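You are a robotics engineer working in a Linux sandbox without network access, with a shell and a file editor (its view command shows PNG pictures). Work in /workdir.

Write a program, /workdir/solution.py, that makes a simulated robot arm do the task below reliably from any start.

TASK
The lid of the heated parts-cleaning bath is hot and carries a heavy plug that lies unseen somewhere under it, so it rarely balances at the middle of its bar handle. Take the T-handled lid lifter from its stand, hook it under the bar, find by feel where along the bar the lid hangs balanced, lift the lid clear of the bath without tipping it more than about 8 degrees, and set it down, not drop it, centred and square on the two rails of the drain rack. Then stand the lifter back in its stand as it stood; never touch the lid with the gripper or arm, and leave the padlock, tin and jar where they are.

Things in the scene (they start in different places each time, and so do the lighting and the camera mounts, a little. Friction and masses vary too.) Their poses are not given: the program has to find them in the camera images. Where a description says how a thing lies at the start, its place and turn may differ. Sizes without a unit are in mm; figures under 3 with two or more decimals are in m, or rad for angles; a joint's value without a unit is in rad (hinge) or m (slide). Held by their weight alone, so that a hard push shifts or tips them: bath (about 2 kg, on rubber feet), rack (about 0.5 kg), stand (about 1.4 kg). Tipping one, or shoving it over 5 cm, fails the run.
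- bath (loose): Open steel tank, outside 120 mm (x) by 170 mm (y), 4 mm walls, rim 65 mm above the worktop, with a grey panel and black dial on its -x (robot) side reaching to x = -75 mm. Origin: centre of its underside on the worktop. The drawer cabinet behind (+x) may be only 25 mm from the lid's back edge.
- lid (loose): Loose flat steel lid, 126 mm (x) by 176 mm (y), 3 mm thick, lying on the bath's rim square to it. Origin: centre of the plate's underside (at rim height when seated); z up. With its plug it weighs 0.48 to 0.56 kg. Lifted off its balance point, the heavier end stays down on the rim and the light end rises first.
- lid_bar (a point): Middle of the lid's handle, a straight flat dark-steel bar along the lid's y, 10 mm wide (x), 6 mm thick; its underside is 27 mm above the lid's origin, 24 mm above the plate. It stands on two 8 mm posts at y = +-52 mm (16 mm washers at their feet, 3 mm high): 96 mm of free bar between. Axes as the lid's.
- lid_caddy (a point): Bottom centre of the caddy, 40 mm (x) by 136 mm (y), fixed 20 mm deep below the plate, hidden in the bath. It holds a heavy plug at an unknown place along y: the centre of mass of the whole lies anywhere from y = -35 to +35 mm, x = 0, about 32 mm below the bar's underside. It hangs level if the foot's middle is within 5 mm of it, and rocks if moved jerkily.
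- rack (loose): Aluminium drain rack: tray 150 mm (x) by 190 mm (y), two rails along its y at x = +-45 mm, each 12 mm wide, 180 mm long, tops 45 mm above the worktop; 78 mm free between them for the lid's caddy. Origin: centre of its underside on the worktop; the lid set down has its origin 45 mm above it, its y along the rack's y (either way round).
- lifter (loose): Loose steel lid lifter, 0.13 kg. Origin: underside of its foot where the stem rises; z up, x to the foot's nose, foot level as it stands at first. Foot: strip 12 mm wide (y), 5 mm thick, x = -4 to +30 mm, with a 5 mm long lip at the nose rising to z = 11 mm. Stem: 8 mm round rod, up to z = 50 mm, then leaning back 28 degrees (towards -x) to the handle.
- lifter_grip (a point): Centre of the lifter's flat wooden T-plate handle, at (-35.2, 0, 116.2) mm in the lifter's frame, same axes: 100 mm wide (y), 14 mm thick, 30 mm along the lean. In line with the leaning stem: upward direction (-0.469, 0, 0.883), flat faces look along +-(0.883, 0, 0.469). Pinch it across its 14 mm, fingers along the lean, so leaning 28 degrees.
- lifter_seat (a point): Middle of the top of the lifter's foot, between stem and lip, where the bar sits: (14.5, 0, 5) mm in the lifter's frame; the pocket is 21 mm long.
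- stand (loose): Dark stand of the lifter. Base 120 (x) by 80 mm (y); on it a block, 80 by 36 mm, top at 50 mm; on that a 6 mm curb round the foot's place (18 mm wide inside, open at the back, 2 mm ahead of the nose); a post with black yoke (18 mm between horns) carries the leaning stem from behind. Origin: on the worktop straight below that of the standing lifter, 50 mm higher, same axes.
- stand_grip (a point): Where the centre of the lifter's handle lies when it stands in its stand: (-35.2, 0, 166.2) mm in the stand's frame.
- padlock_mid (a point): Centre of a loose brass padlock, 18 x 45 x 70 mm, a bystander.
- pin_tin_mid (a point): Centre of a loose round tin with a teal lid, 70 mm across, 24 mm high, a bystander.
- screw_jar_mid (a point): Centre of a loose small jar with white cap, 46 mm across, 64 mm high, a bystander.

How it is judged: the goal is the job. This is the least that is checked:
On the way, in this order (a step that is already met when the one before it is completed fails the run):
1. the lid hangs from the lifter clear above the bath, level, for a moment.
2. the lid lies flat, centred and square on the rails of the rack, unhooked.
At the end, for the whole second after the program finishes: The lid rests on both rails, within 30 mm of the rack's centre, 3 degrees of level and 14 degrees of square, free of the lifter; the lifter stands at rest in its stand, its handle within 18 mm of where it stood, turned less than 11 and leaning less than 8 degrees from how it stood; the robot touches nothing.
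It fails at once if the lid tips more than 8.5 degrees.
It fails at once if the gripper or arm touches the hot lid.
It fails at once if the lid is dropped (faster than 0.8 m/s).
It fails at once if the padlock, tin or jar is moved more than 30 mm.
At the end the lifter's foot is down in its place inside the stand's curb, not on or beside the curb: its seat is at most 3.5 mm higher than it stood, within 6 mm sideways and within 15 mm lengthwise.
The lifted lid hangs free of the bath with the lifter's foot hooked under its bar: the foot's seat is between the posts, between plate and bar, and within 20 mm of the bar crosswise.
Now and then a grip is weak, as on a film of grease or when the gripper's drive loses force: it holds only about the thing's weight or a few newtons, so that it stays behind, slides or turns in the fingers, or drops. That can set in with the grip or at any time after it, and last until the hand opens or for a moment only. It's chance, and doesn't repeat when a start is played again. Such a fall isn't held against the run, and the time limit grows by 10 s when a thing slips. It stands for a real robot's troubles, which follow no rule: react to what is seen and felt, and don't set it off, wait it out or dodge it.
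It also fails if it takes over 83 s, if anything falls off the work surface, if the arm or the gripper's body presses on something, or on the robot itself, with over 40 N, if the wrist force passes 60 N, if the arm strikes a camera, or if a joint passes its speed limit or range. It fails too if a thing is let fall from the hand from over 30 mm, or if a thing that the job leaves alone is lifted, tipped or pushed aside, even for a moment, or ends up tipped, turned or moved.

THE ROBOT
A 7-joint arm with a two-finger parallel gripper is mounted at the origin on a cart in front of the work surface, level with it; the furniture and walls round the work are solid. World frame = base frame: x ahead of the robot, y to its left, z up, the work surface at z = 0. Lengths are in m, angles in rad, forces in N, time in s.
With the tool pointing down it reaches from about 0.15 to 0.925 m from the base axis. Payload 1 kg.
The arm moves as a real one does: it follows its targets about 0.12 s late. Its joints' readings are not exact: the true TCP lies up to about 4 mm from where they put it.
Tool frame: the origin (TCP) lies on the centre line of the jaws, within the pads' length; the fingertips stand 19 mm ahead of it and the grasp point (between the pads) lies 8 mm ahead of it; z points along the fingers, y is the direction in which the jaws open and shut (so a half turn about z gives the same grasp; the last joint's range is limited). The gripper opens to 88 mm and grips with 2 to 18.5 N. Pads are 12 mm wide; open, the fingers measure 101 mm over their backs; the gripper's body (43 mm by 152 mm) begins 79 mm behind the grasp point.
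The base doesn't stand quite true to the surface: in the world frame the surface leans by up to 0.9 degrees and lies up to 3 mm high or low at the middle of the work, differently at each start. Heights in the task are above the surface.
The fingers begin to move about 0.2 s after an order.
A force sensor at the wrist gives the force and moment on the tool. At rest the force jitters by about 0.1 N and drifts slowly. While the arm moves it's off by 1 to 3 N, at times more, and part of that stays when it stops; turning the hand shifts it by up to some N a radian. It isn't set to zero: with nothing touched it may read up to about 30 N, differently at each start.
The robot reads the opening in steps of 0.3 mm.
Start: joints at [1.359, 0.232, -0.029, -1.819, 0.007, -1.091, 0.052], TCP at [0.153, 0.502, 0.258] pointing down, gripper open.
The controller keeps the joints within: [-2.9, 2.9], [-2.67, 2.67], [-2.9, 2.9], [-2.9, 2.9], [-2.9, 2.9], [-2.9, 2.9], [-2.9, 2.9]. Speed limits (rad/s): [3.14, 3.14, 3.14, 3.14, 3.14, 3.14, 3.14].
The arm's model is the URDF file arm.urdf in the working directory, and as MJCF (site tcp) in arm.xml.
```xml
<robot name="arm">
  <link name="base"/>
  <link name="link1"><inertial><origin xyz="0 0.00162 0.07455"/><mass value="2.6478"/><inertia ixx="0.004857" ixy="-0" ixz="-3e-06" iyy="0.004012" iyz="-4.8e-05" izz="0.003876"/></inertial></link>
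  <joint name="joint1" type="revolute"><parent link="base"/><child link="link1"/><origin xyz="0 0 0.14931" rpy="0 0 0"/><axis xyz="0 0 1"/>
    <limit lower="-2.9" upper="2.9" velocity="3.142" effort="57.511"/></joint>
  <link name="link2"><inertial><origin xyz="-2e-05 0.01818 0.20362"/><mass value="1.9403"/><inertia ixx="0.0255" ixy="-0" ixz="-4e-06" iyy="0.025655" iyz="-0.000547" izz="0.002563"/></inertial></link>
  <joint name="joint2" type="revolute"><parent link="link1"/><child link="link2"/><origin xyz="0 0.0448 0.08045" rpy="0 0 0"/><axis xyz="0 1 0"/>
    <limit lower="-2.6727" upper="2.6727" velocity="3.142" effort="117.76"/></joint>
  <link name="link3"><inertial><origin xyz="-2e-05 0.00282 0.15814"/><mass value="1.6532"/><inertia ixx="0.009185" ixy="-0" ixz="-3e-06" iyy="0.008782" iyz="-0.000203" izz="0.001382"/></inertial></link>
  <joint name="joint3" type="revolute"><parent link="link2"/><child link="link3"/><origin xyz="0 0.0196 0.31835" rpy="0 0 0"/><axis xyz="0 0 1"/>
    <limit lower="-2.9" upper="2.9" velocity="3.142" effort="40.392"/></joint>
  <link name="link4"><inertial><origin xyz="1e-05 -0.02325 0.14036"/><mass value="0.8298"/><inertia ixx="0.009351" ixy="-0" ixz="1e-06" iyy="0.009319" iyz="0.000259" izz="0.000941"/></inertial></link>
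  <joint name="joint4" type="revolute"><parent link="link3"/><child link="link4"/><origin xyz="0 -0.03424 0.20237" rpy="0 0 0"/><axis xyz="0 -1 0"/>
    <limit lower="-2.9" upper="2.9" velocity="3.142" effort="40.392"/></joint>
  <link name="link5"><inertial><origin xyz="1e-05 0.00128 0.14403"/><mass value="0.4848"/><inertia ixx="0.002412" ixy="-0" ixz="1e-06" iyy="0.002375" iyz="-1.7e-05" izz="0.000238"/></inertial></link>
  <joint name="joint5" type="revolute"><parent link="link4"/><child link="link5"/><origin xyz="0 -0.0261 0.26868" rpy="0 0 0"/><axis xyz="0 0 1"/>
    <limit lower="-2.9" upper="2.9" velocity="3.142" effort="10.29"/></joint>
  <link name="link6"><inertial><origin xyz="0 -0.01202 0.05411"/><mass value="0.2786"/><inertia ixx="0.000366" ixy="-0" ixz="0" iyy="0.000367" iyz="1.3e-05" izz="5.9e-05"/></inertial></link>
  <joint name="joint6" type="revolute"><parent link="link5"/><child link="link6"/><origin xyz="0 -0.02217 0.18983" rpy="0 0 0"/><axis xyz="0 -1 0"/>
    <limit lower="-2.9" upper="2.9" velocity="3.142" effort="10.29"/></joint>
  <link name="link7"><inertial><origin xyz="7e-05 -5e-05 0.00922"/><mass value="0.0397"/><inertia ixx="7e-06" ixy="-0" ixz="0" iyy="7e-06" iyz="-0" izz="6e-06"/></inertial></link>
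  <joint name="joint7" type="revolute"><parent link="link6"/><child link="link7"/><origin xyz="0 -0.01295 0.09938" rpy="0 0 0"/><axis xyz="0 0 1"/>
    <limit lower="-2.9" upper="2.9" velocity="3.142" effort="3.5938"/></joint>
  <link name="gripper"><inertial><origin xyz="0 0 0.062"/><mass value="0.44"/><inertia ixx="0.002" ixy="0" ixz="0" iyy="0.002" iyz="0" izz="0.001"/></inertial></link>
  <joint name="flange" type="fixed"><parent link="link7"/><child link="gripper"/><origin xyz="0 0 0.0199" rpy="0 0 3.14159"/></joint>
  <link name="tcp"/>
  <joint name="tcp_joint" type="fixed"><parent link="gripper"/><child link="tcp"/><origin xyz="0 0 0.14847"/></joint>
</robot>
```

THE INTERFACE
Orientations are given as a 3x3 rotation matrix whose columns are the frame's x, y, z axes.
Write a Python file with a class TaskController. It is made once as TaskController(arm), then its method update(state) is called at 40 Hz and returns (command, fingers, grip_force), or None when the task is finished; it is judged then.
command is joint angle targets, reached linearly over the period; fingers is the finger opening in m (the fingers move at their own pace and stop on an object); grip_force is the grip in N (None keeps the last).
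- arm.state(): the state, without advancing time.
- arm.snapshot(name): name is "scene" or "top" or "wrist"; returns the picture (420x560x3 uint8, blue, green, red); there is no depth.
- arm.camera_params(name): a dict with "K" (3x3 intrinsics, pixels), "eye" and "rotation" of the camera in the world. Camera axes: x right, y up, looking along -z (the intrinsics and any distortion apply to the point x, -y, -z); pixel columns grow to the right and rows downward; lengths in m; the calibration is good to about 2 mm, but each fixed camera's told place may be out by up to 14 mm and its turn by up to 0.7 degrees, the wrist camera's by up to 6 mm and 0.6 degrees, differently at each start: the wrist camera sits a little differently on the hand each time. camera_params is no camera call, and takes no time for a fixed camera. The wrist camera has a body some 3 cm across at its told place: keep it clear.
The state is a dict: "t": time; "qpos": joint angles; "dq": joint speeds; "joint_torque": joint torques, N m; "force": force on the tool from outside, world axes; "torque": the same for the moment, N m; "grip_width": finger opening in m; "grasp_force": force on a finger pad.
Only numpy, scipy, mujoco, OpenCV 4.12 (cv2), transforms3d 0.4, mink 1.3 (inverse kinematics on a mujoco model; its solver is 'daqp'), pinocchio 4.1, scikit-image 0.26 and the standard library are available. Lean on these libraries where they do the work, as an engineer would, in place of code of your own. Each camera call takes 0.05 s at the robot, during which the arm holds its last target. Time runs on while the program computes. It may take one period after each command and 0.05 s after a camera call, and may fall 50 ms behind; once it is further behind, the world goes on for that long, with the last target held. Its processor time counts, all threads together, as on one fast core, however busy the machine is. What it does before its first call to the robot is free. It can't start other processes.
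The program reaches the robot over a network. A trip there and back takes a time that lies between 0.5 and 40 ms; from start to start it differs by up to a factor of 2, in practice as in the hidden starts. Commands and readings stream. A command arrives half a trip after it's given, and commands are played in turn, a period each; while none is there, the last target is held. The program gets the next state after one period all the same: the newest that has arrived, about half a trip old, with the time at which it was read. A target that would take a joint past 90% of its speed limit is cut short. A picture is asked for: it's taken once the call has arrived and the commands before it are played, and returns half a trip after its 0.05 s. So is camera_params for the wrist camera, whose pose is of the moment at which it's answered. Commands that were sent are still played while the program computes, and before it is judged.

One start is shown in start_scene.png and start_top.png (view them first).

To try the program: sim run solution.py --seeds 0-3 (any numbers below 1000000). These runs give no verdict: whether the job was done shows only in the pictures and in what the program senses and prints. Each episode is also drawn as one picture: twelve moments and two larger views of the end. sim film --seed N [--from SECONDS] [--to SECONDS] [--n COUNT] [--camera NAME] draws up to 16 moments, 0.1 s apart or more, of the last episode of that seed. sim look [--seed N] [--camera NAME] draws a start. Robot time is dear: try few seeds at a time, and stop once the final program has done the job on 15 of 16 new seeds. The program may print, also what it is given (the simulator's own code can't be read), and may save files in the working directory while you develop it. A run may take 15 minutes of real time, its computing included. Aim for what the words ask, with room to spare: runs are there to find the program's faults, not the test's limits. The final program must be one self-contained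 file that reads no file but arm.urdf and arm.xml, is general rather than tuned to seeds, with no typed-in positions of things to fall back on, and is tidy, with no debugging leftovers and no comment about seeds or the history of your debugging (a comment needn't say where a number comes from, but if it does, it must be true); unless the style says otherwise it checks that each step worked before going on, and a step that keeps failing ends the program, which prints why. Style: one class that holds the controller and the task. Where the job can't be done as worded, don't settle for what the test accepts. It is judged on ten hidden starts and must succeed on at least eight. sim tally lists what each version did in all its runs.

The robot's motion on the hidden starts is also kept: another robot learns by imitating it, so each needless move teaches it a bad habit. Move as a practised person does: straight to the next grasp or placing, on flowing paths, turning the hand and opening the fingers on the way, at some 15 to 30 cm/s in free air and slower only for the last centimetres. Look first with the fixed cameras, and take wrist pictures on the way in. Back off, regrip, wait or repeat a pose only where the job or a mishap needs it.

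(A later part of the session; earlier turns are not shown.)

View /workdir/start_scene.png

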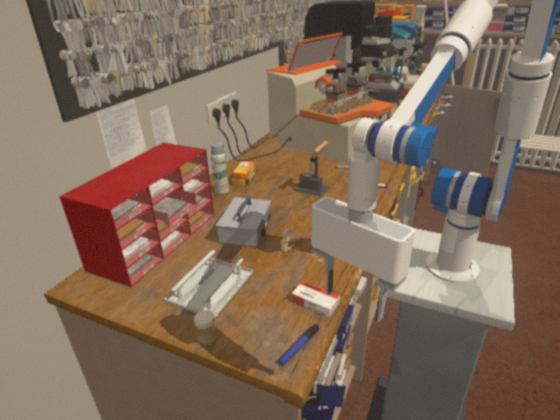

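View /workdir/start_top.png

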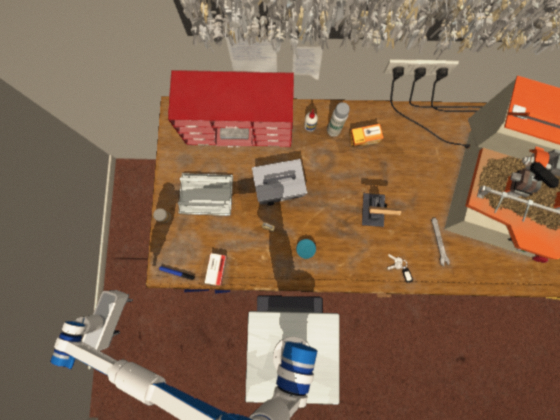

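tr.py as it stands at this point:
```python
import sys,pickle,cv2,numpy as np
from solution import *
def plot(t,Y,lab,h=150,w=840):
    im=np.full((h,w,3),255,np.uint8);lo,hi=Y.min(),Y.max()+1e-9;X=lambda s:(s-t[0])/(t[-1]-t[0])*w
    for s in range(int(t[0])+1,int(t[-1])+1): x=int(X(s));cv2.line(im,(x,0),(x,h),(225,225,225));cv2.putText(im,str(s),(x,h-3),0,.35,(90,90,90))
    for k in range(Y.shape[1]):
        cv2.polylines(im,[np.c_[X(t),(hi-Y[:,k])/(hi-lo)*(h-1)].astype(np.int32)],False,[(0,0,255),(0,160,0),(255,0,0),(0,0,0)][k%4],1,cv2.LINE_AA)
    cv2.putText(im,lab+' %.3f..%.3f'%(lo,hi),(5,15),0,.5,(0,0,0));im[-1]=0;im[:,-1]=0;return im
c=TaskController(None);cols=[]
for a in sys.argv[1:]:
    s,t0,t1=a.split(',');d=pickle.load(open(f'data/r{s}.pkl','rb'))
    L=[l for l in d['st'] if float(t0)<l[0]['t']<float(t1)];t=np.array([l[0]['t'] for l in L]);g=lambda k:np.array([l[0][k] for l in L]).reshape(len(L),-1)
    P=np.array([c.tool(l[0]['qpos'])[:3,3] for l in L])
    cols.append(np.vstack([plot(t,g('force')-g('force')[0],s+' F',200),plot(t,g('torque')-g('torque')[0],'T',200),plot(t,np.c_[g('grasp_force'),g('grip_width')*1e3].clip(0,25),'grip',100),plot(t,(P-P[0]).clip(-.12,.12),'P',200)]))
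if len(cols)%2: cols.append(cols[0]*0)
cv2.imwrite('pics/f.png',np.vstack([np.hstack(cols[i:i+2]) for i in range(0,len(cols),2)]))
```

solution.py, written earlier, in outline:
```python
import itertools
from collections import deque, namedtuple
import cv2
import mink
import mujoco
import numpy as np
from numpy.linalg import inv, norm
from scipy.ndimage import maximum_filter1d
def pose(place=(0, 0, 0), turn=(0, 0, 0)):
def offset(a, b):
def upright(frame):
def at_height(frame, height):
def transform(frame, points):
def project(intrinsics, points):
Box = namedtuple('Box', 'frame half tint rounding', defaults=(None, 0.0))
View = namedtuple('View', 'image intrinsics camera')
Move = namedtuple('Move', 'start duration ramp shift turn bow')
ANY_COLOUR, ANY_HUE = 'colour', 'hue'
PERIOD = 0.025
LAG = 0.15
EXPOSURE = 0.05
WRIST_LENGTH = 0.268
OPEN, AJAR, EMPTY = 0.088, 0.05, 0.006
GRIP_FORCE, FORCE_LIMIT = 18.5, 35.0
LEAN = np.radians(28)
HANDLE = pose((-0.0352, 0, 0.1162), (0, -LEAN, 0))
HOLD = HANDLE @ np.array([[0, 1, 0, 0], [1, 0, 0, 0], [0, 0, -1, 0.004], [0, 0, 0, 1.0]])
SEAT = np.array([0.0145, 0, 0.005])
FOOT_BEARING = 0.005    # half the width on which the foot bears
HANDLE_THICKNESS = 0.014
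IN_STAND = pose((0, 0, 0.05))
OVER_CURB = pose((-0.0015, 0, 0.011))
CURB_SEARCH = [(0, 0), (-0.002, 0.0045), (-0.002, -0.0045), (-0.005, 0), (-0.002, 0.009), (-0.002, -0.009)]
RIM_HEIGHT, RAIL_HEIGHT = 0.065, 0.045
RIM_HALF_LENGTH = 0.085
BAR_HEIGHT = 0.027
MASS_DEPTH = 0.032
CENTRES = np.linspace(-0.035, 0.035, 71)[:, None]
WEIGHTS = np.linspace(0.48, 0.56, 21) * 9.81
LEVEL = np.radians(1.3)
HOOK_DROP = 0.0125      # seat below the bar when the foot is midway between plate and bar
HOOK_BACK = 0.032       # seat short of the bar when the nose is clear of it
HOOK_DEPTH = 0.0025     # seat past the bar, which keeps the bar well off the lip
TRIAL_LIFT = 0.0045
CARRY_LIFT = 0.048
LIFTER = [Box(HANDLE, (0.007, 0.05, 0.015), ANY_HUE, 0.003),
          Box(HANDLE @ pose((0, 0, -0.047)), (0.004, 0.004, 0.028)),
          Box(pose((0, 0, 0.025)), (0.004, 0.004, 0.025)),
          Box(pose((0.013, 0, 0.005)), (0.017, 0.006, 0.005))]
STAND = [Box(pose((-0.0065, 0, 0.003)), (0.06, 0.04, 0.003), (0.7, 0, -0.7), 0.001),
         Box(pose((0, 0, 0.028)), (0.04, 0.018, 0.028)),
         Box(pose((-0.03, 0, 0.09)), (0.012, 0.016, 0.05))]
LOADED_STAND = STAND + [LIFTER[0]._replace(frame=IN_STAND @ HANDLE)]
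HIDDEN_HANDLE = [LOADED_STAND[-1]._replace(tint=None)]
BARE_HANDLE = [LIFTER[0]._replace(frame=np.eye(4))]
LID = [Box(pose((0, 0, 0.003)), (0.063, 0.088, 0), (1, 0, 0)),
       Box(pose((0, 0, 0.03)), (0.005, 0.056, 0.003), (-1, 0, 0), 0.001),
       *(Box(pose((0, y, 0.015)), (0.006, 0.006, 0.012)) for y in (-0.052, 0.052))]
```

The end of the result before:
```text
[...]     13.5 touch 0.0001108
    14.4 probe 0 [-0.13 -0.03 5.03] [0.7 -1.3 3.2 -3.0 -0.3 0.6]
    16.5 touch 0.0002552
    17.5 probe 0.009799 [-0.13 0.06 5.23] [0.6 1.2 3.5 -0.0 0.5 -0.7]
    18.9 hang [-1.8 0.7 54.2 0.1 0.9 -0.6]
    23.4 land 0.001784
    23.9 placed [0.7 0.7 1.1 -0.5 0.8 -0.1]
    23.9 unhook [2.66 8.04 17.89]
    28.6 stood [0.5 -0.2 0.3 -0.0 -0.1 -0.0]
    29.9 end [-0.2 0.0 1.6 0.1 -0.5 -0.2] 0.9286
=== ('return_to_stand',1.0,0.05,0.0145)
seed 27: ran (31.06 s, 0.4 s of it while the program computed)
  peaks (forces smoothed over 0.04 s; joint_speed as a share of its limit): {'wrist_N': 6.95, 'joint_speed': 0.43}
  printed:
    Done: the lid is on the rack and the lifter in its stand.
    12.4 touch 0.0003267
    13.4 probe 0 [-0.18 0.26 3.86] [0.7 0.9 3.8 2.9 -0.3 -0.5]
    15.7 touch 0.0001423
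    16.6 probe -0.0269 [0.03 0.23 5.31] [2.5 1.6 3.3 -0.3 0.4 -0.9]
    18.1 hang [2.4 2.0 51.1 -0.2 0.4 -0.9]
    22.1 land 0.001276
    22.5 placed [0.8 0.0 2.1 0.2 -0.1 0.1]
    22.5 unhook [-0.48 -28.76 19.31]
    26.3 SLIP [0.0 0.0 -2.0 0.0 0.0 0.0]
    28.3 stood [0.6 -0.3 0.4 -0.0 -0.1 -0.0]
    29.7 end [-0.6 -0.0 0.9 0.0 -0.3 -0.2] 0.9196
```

```bash
cd /workdir; python - <<'E'
import pickle
for s in (24,25):
  print(s)
  for n in pickle.load(open(f'data/r{s}.pkl','rb'))['notes']: print('  ',n)
E
python show.py 25 12 33; cp pics/o.png pics/o1.png; python show.py 24 0 17; python tr.py 24,5.5,17 24,38,50 25,12,23 25,28,33
```

View /workdir/pics/o1.png

View /workdir/pics/o.png

View /workdir/pics/f.png

```text
24
   0.0 calib [-4.8 -5.8 0.6 0.2 0.0 -0.3] 0.9828
   0.0 survey [502.7 61.0 65.0 0.0 -0.0 -5.3] [528.3 349.8 0.0 -0.0 0.0 -11.8] [486.0 -314.0 0.0 0.0 0.0 -24.0]
   4.1 stand [17.6 -20.9 -8.3 0.4 -0.3 -0.4] 0.9932
   5.4 stand [-1.3 3.2 -0.5 0.0 -0.0 0.2] 1
   5.4 lifter [-0.1 0.2 1.2 0.5 -0.2 0.0] 0.9844
   6.5 gripped [-0.1 0.1 0.8 -0.0 -0.0 0.1]
   7.1 hold [-0.2 -0.2 -1.5 -0.0 -0.1 -0.0] 0.003 3.45
   7.1 SLIP [0.0 0.0 -3.0 0.0 0.0 0.0]
   9.4 hold [-0.3 -0.6 0.5 0.0 -0.0 -0.3] 0 3.375
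   9.4 lid [1.8 4.2 -2.9 0.1 -0.2 0.4] 0.9588
   11.7 hold [-0.3 -0.4 1.1 0.1 -0.0 -0.2] 0 3.193
   13.9 stood [1.3 -0.4 -1.6 -0.0 -0.1 -0.0]
   15.3 gripped [-0.0 -0.1 1.2 -0.0 -0.0 0.1]
   15.9 hold [-0.2 -0.2 -1.5 -0.2 -0.1 -0.1] 0.003 3.739
   15.9 SLIP [0.0 0.0 -3.0 0.0 0.0 0.0]
   18.2 hold [0.0 -0.6 -0.6 -0.7 0.1 -0.3] 0 3.705
   18.2 lid [0.1 -0.0 0.0 0.0 0.0 0.0] 0.9635
   19.2 hold [-0.1 -0.7 -1.0 -0.9 0.1 -0.2] 0 3.679
   19.2 lid [0.2 -0.1 1.0 0.2 0.2 0.1] 0.9901
   21.4 touch 0.0009902
   22.4 hold [-0.1 -0.5 -0.7 -0.7 0.1 -0.1] 0 3.828
   22.4 lid [-0.0 -1.6 0.4 -2.9 -0.3 0.1] 1
   22.4 rise 0.003344
   22.4 probe 0 [-0.05 -0.25 3.78] [-0.0 -1.6 3.4 -2.9 -0.3 0.1]
   24.7 touch 0.001265
   25.6 hold [-0.2 -0.6 -0.8 -0.8 0.1 0.0] 0 3.762
   25.6 lid [1.7 -0.0 0.5 -1.5 -0.0 1.0] 0.9903
   25.6 rise 0.002771
   25.6 probe 0.02795 [-0.09 0.11 5.09] [1.7 -0.0 3.5 -1.5 -0.0 1.0]
   27.7 touch 0.001346
   28.6 hold [-0.1 -0.7 -0.9 -0.9 0.1 -0.1] 0 3.723
   28.6 lid [1.2 0.8 0.2 0.1 -0.0 0.2] 1
   28.6 rise 0.003229
   28.6 probe 0.0334 [-0.11 -0.13 5.06] [1.2 0.8 3.2 0.1 -0.0 0.2]
   30.1 hold [-0.2 -0.7 -1.0 -1.0 0.1 -0.2] 0 3.665
   30.1 lid [0.1 -0.3 -0.1 -0.3 0.0 0.0] 1
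   30.1 hang [1.2 0.4 50.8 -0.2 0.0 0.1]
   33.7 land 0.002449
   34.1 hold [-0.1 -0.8 -1.0 -0.8 0.1 -0.1] 0 3.827
   34.1 lid [-0.3 -0.5 1.3 0.0 -0.0 -0.0] 1
   34.1 placed [0.5 0.1 3.8 0.3 -0.1 0.0]
   34.1 unhook [0.66 32.81 20.34]
   38.5 hold [-0.0 -0.4 -0.4 -0.7 0.1 -0.1] 0 3.63
   40.1 stood [-0.4 -0.1 6.6 -0.0 -0.1 0.0]
   41.4 stood [-0.9 4.5 2.7 -0.0 -0.2 0.0]
   42.7 stand [-0.2 -0.5 -1.2 0.0 0.0 0.1] 1
   42.7 end [-0.4 4.5 3.1 -0.1 -0.3 0.3] 0.9286
   42.7 lifter [-0.5 4.5 3.0 -0.4 -0.2 0.4] 0.9375
   44.2 gripped [-0.1 0.0 -0.5 -0.0 0.0 -0.1]
   44.8 hold [0.1 0.0 0.2 -0.4 -0.0 0.1] 0.001 3.844
   45.8 stood [0.6 -0.8 7.3 -0.0 -0.2 -0.0]
   47.1 stood [-0.8 4.2 1.7 -0.0 -0.2 -0.0]
   48.5 stand [-0.1 -0.5 -1.3 -0.0 0.0 0.1] 1
   48.5 end [-0.3 4.6 3.4 0.1 -0.4 -0.5] 0.9018
   48.5 lifter [-0.3 4.7 3.5 0.3 -0.4 -0.5] 0.8839
   50.0 gripped [-0.1 -0.3 -1.0 -0.0 0.0 0.1]
   50.5 hold [1.5 -0.2 -1.1 -0.4 0.0 -0.1] 0.001 3.134
   52.2 stood [1.7 -0.7 -4.1 -0.0 -0.2 -0.0]
   53.6 stand [-0.2 -0.5 -1.1 0.0 0.1 0.0] 1
   53.6 end [-0.6 1.0 1.3 -0.0 -0.5 -0.1] 0.9286
25
   0.0 calib [-3.7 1.6 0.2 0.1 -0.1 -0.3] 0.9516
   0.0 survey [554.7 184.8 65.0 -0.0 -0.0 4.3] [488.8 -160.1 0.0 -0.0 -0.0 8.5] [478.0 -410.0 0.0 0.0 0.0 -12.0]
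   4.5 stand [6.4 -1.8 -1.9 -0.5 0.5 2.1] 0.9481
   5.8 stand [0.8 2.0 -1.1 -0.2 0.3 0.2] 1
   5.8 lifter [-0.2 0.3 1.8 -0.3 0.2 -0.1] 0.9585
   6.9 gripped [-0.1 0.1 0.3 0.0 -0.0 -0.0]
   7.5 hold [0.0 0.0 0.2 0.4 -0.0 -0.0] 0 3.798
   10.5 hold [-0.0 -0.3 -0.2 0.0 0.0 -0.1] 0 3.724
   10.5 lid [7.2 3.4 -4.7 -0.4 0.9 0.2] 0.9626
   11.6 hold [-0.0 -0.3 -0.2 -0.1 0.0 -0.2] 0 3.191
   11.6 lid [0.1 0.6 0.4 -0.0 0.2 0.0] 0.9952
   14.0 touch 0.004611
   15.0 hold [1.4 -0.4 -2.0 -0.5 0.1 0.1] 0.001 2.648
   15.0 lid [-3.7 -0.5 -2.5 -0.5 0.8 -0.1] 0.6154
   15.0 rise 0.0004636
   15.9 hold [1.2 -0.3 -4.8 -0.4 0.1 0.1] 0.004 2.722
   15.9 SLIP [0.0 0.0 -4.0 0.0 0.0 0.0]
   15.9 lid [-4.0 -0.6 -2.4 -0.4 0.4 -0.1] 0.6063
   15.9 rise 0.0006478
   15.9 unhook [4.15 -0.08 35.61]
   20.1 hold [0.7 -0.2 -1.8 -0.5 0.1 0.1] 0.002 3.252
   21.9 stood [-0.4 -0.4 2.1 -0.0 -0.0 -0.0]
   23.4 gripped [-0.1 -0.4 0.4 0.1 -0.1 -0.2]
   23.9 hold [0.1 0.0 0.2 0.4 -0.0 -0.0] 0 3.804
   27.0 hold [-0.1 -0.5 -4.2 0.1 0.0 0.0] 0.004 3.293
   27.0 SLIP [0.0 0.0 -4.0 0.0 0.0 0.0]
   27.0 lid [-9.3 0.6 -0.9 -0.2 0.6 -0.1] 0.9842
   27.9 hold [-0.1 -0.5 -0.2 -0.1 0.1 -0.0] 0 3.577
   27.9 lid [0.7 -0.4 2.8 1.1 -2.9 0.3] 0.89
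   29.9 touch -0.0009755
   30.9 hold [-0.1 -0.4 -0.1 -0.4 0.1 -0.1] -0.001 3.43
   30.9 lid [-0.2 -1.4 -0.2 -1.0 -0.4 0.6] 0.9774
   30.9 rise 0.002843
   30.9 probe 0 [0.00 0.07 4.07] [-0.2 -1.4 2.8 -1.0 -0.4 0.6]
   32.4 hold [-0.1 -0.5 -0.0 -0.3 0.1 0.0] -0.001 3.35
   32.4 lid [-1.5 0.9 0.6 0.1 -0.3 4.0] 0.4254
```

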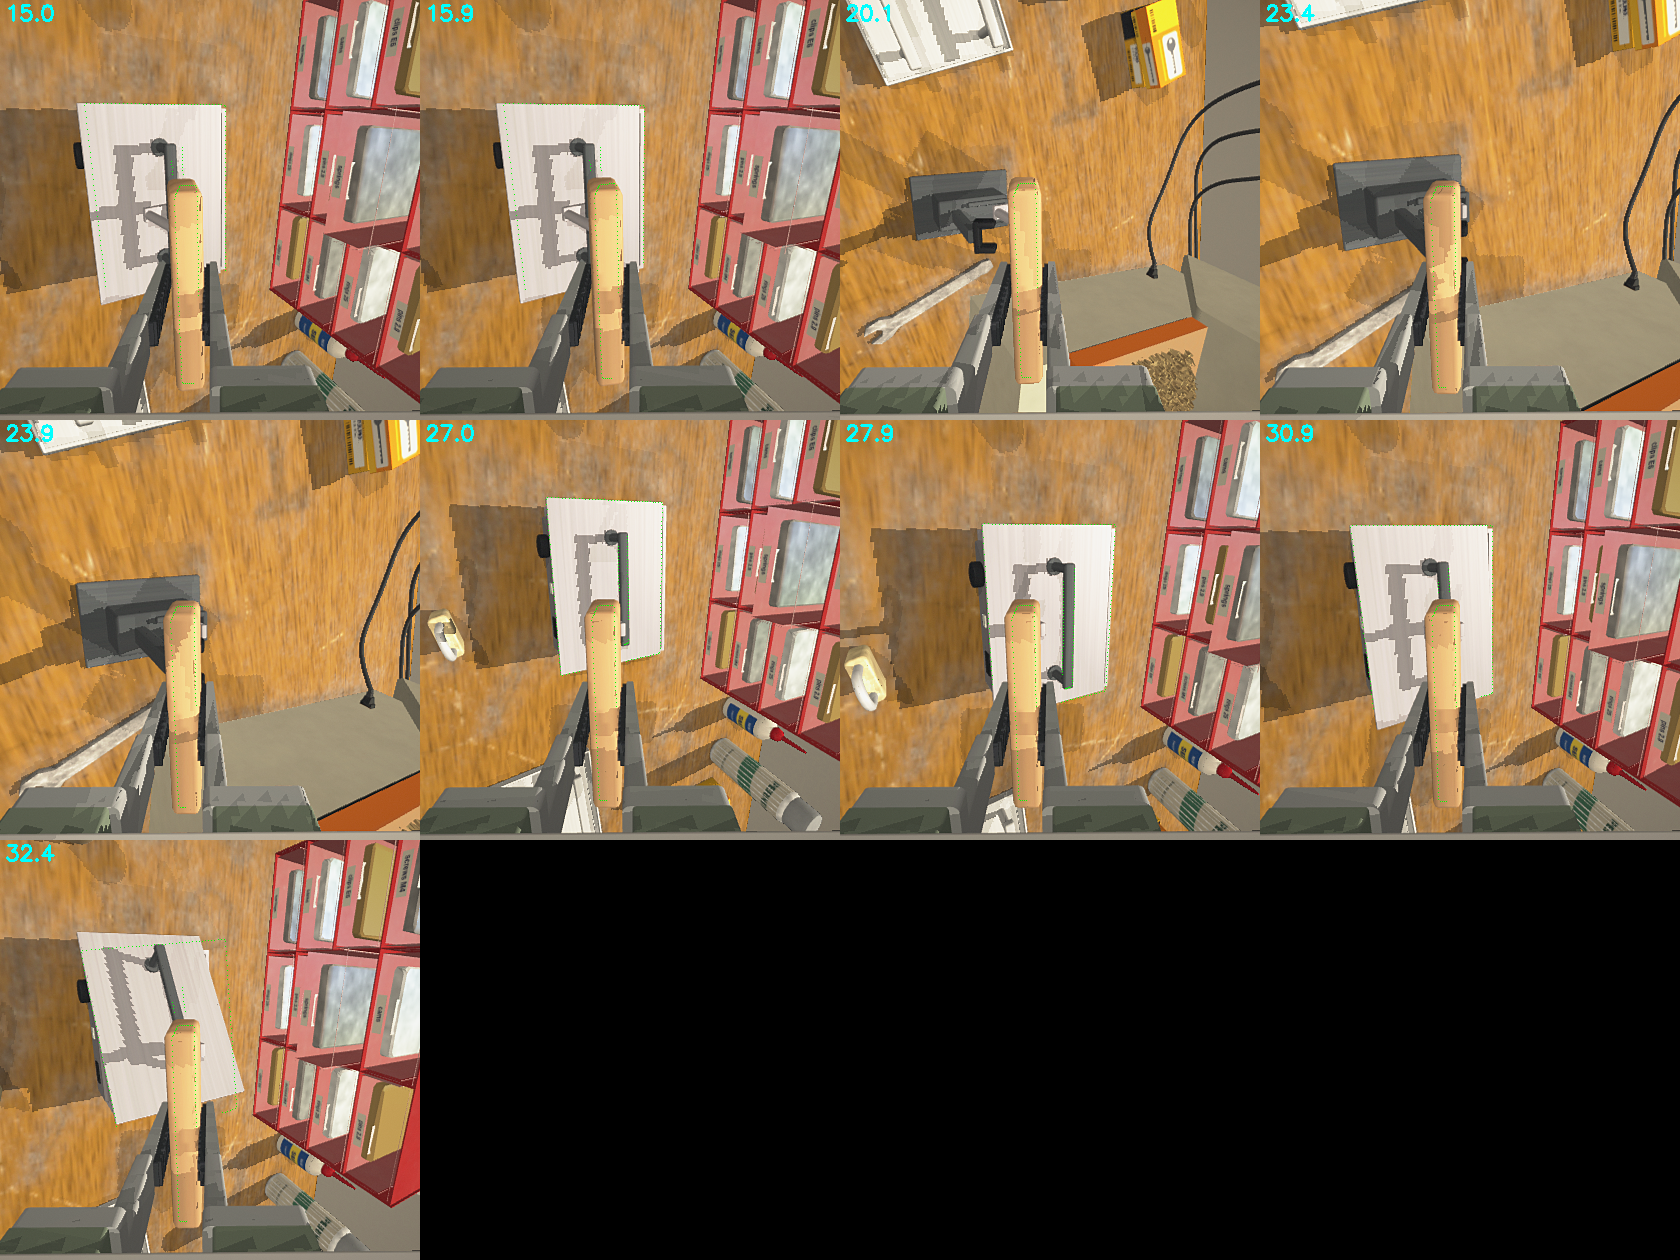

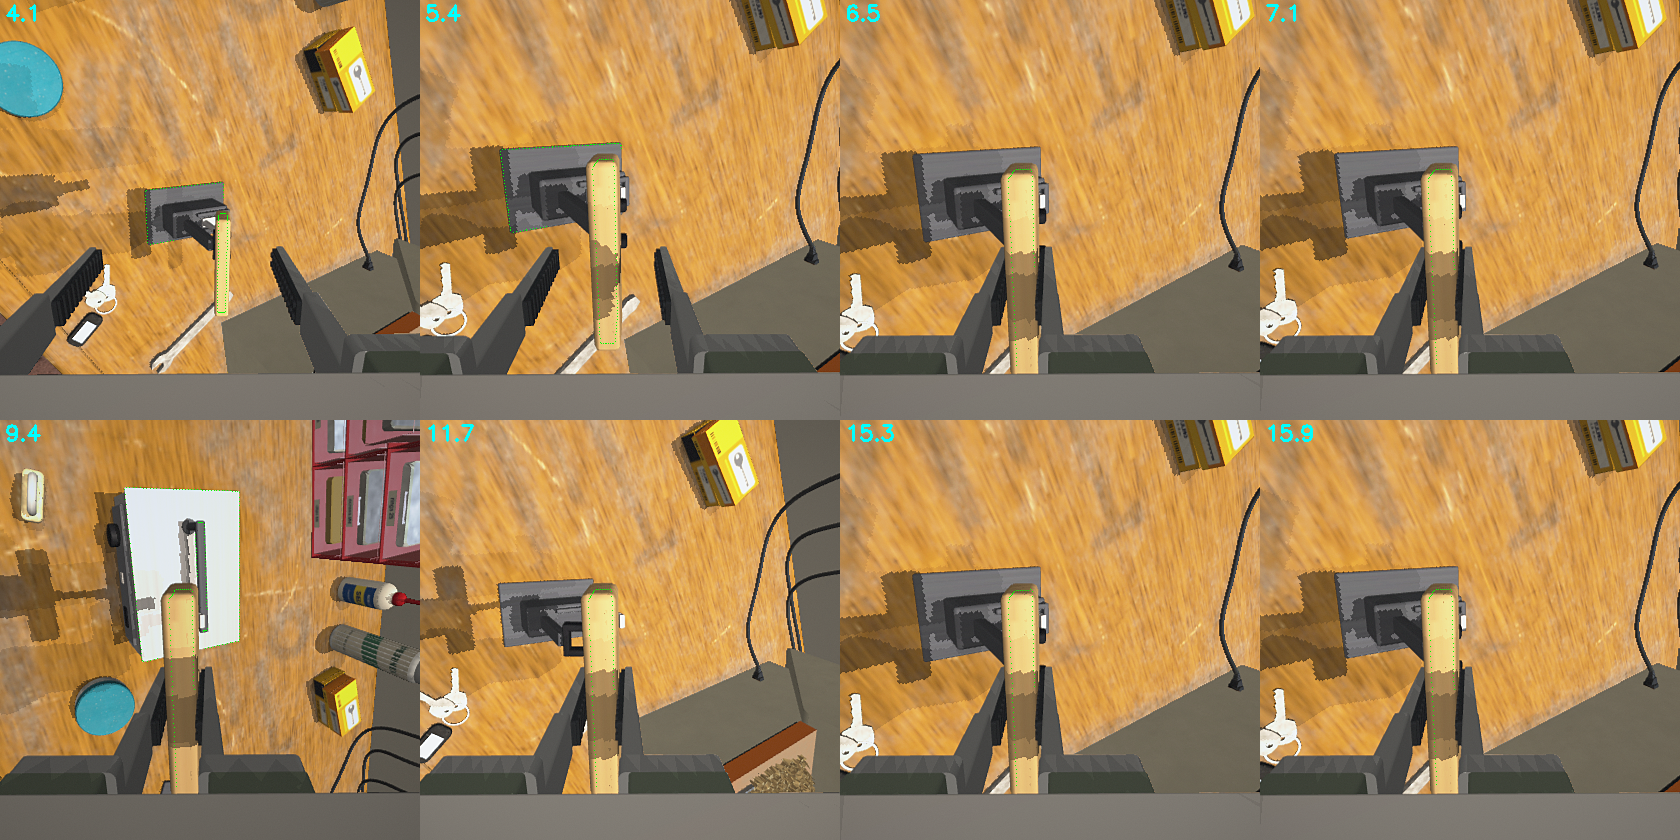

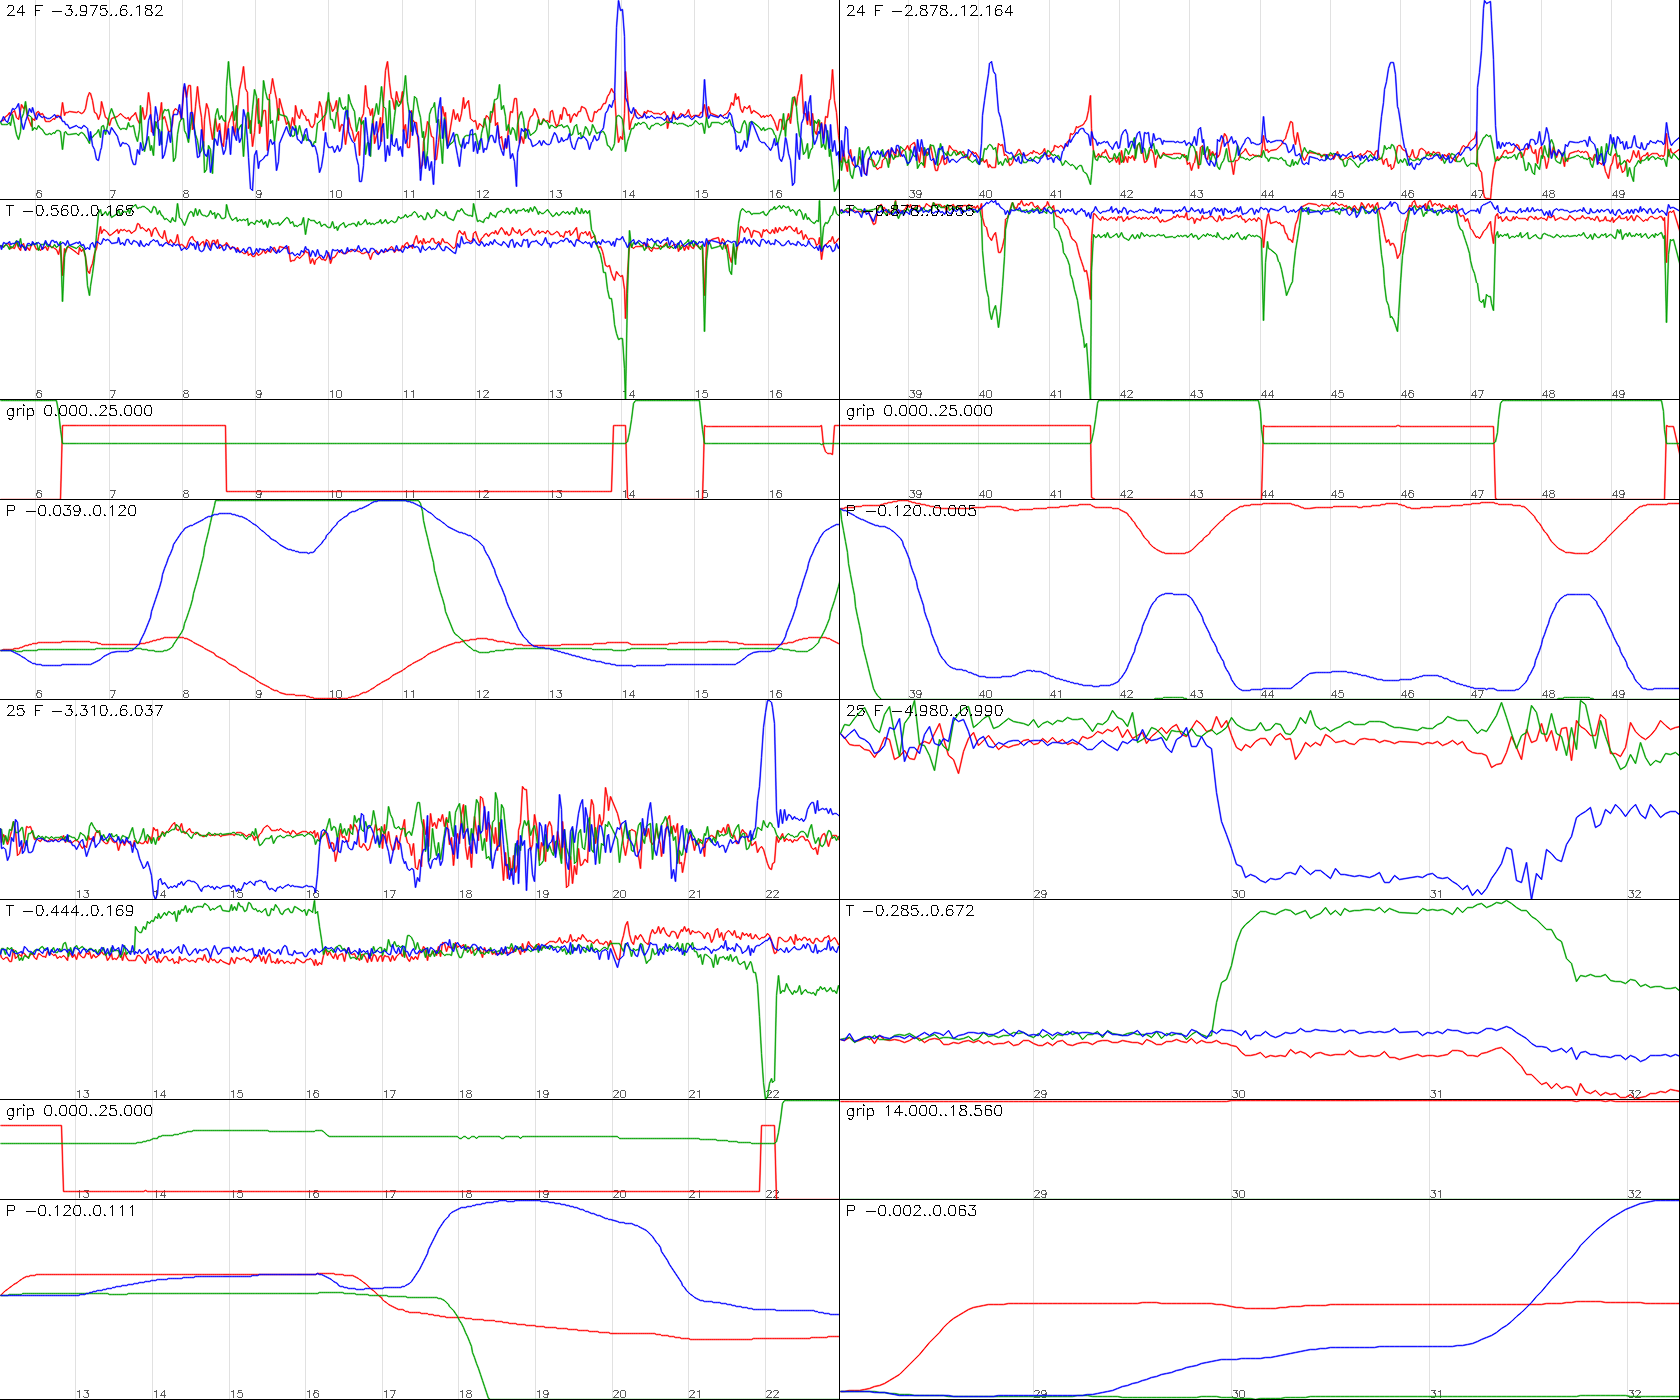

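```bash
cd /workdir; cat > t15.py <<'E'
from solution import *
import pickle
d=pickle.load(open(f'data/r24.pkl','rb'));K=d['params'][1][1]['K'];ims=[]
for n,t,im in d['pics']:
    if any(abs(t-x)<.12 for x in(6.5,11.7,15.3,38.5,42.7,44.2,44.8,48.5)):
        x0,y0,z=215,150,5;big=cv2.resize(im[y0:y0+90,x0:x0+84],None,fx=z,fy=z,interpolation=cv2.INTER_CUBIC)
        T=inv(d['mount'])@inv(HOLD);u=(project(K,transform(T,np.array([(25,-6,11),(25,6,11),(30,6,11),(30,-6,11)])*1e-3))-(x0,y0)+.5)*z
        cv2.polylines(big,[u.astype(np.int32)],True,(255,0,0),1);cv2.putText(big,'%.1f'%t,(5,20),0,.7,(255,255,0),2);ims.append(big)
c=TaskController(None)
for l in d['st']:
    s=l[0]
    if 39.9<s['t']<40.3 or 41.0<s['t']<41.6:
        L=c.tool(s['qpos'])@inv(HOLD);r=[x[0] for x in d['st'] if 39.6<x[0]['t']<39.9]
        print('%.2f'%s['t'],(L[:3,3]*1e3).round(1),((s['force']-np.mean([x['force'] for x in r],0))@L[:3,:3]).round(1),((s['torque']-np.mean([x['torque'] for x in r],0))@L[:3,:3]).round(2))
d=pickle.load(open(f'data/r25.pkl','rb'));b=[cv2.resize(im[95:325,130+70:340],None,fx=3,fy=3,interpolation=cv2.INTER_CUBIC) for n,t,im in d['pics'] if any(abs(t-x)<.12 for x in(15,27,27.9,30.9))]
cv2.imwrite('pics/o.png',np.vstack([np.hstack(ims[:4]),np.hstack(ims[4:8]),np.hstack(b)]))
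E
python t15.py
```

View /workdir/pics/o.png

```text
39.91 [ 491.3 -336.    53.8] [ 0.3 -0.5  0.3] [-0.01 -0.    0.01]
39.93 [ 491.3 -336.    53.4] [ 0.2 -0.4  0.1] [ 0.   -0.02  0.01]
39.96 [ 491.3 -336.    52.9] [ 0.2 -0.3  0.1] [-0.01 -0.02  0.  ]
39.98 [ 491.3 -336.    52.5] [ 0.1 -0.7 -0.2] [ 0.01 -0.01 -0.01]
40.01 [ 491.3 -336.    52.1] [-0.  -0.8 -0.5] [-0.02 -0.01  0.01]
40.03 [ 491.3 -336.    51.7] [-0.5 -0.5  1.1] [ 0.03 -0.04  0.01]
40.06 [ 491.6 -336.3   51.6] [-0.1 -0.5  3.2] [ 0.03 -0.2   0.02]
40.08 [ 491.9 -336.5   51.5] [-0.8  0.2  4.3] [ 0.04 -0.31  0.02]
40.11 [ 492.2 -336.7   51.5] [-0.6  0.2  5.4] [ 0.06 -0.39  0.04]
40.13 [ 492.4 -336.9   51.4] [-1.2  0.2  6.4] [ 0.04 -0.44  0.04]
40.16 [ 492.6 -337.1   51.4] [-1.1  0.4  7.1] [ 0.06 -0.49  0.04]
40.18 [ 492.8 -337.2   51.4] [-1.2  0.2  7.2] [ 0.07 -0.54  0.05]
40.21 [ 492.8 -337.2   51.4] [-1.1  0.   6.5] [ 0.07 -0.49  0.04]
40.23 [ 492.8 -337.2   51.4] [-1.1  0.1  6.3] [ 0.07 -0.46  0.05]
40.26 [ 492.7 -337.3   51.4] [-0.2  0.1  5.3] [ 0.06 -0.5   0.03]
40.28 [ 492.5 -337.2   51.4] [ 1.  -0.3  3.4] [ 0.03 -0.6   0.04]
41.01 [ 491.3 -330.9   52.5] [-0.3  0.2 -0.1] [-0.01  0.01 -0.01]
41.03 [ 491.3 -330.9   52.1] [ 0.1  0.1 -0. ] [-0.01 -0.01 -0.02]
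41.06 [ 491.4 -330.8   51.6] [ 0.2  0.1 -0.4] [ 0.01 -0.01  0.  ]
41.08 [ 491.5 -330.9   51.2] [ 0.5  0.2 -0.1] [ 0.01 -0.09 -0.  ]
41.11 [ 491.6 -331.    50.9] [0.5 0.1 0.1] [-0.01 -0.11 -0.  ]
41.13 [ 491.8 -331.1   50.6] [ 0.4  0.1 -0.2] [ 0.   -0.12  0.  ]
41.16 [ 491.9 -331.2   50.2] [ 0.7 -0.1 -0.3] [ 0.   -0.15 -0.01]
41.18 [ 492.1 -331.3   49.9] [ 0.8 -0.5  0.4] [ 0.01 -0.17  0.  ]
41.21 [ 492.2 -331.4   49.6] [ 0.6 -0.5  0.5] [ 0.02 -0.22  0.01]
41.23 [ 492.4 -331.5   49.3] [ 0.6 -0.2  1.1] [ 0.01 -0.24 -0.01]
41.26 [ 492.5 -331.5   49. ] [ 1.1 -0.2  0.8] [ 0.01 -0.26  0.01]
41.28 [ 492.7 -331.6   48.7] [ 1.2 -0.2  1.4] [ 0.   -0.29  0.  ]
41.31 [ 492.8 -331.7   48.4] [ 1.7 -0.2  1.1] [ 0.   -0.34 -0.  ]
41.33 [ 493.  -331.8   48.1] [ 1.6 -0.   1.4] [-0.01 -0.37  0.01]
41.36 [ 493.1 -331.9   47.8] [ 1.8 -0.1  1.7] [ 0.01 -0.41 -0.01]
41.38 [ 493.2 -332.    47.5] [ 2.3 -0.2  1.9] [ 0.01 -0.45 -0.01]
41.41 [ 493.4 -332.1   47.2] [ 2.2 -0.1  1.8] [ 0.   -0.47  0.  ]
41.43 [ 493.5 -332.1   46.9] [2.2 0.1 2.1] [-0.01 -0.55 -0.  ]
41.46 [ 493.7 -332.2   46.6] [2.2 0.1 2.2] [-0.01 -0.62  0.02]
41.48 [ 493.7 -332.2   46.4] [ 2.5 -0.2  2.2] [-0.02 -0.67 -0.  ]
41.51 [ 493.7 -332.3   46.4] [ 2.7 -0.2  2. ] [-0.01 -0.72  0.01]
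41.53 [ 493.7 -332.2   46.4] [ 2.9 -0.2  1.8] [-0.02 -0.7  -0.02]
41.56 [ 493.6 -332.2   46.4] [ 3.7 -0.3  1.7] [-0.01 -0.84 -0.  ]
41.58 [ 493.5 -332.2   46.4] [ 4.9 -0.3  0.9] [-0.03 -0.99 -0.03]
```

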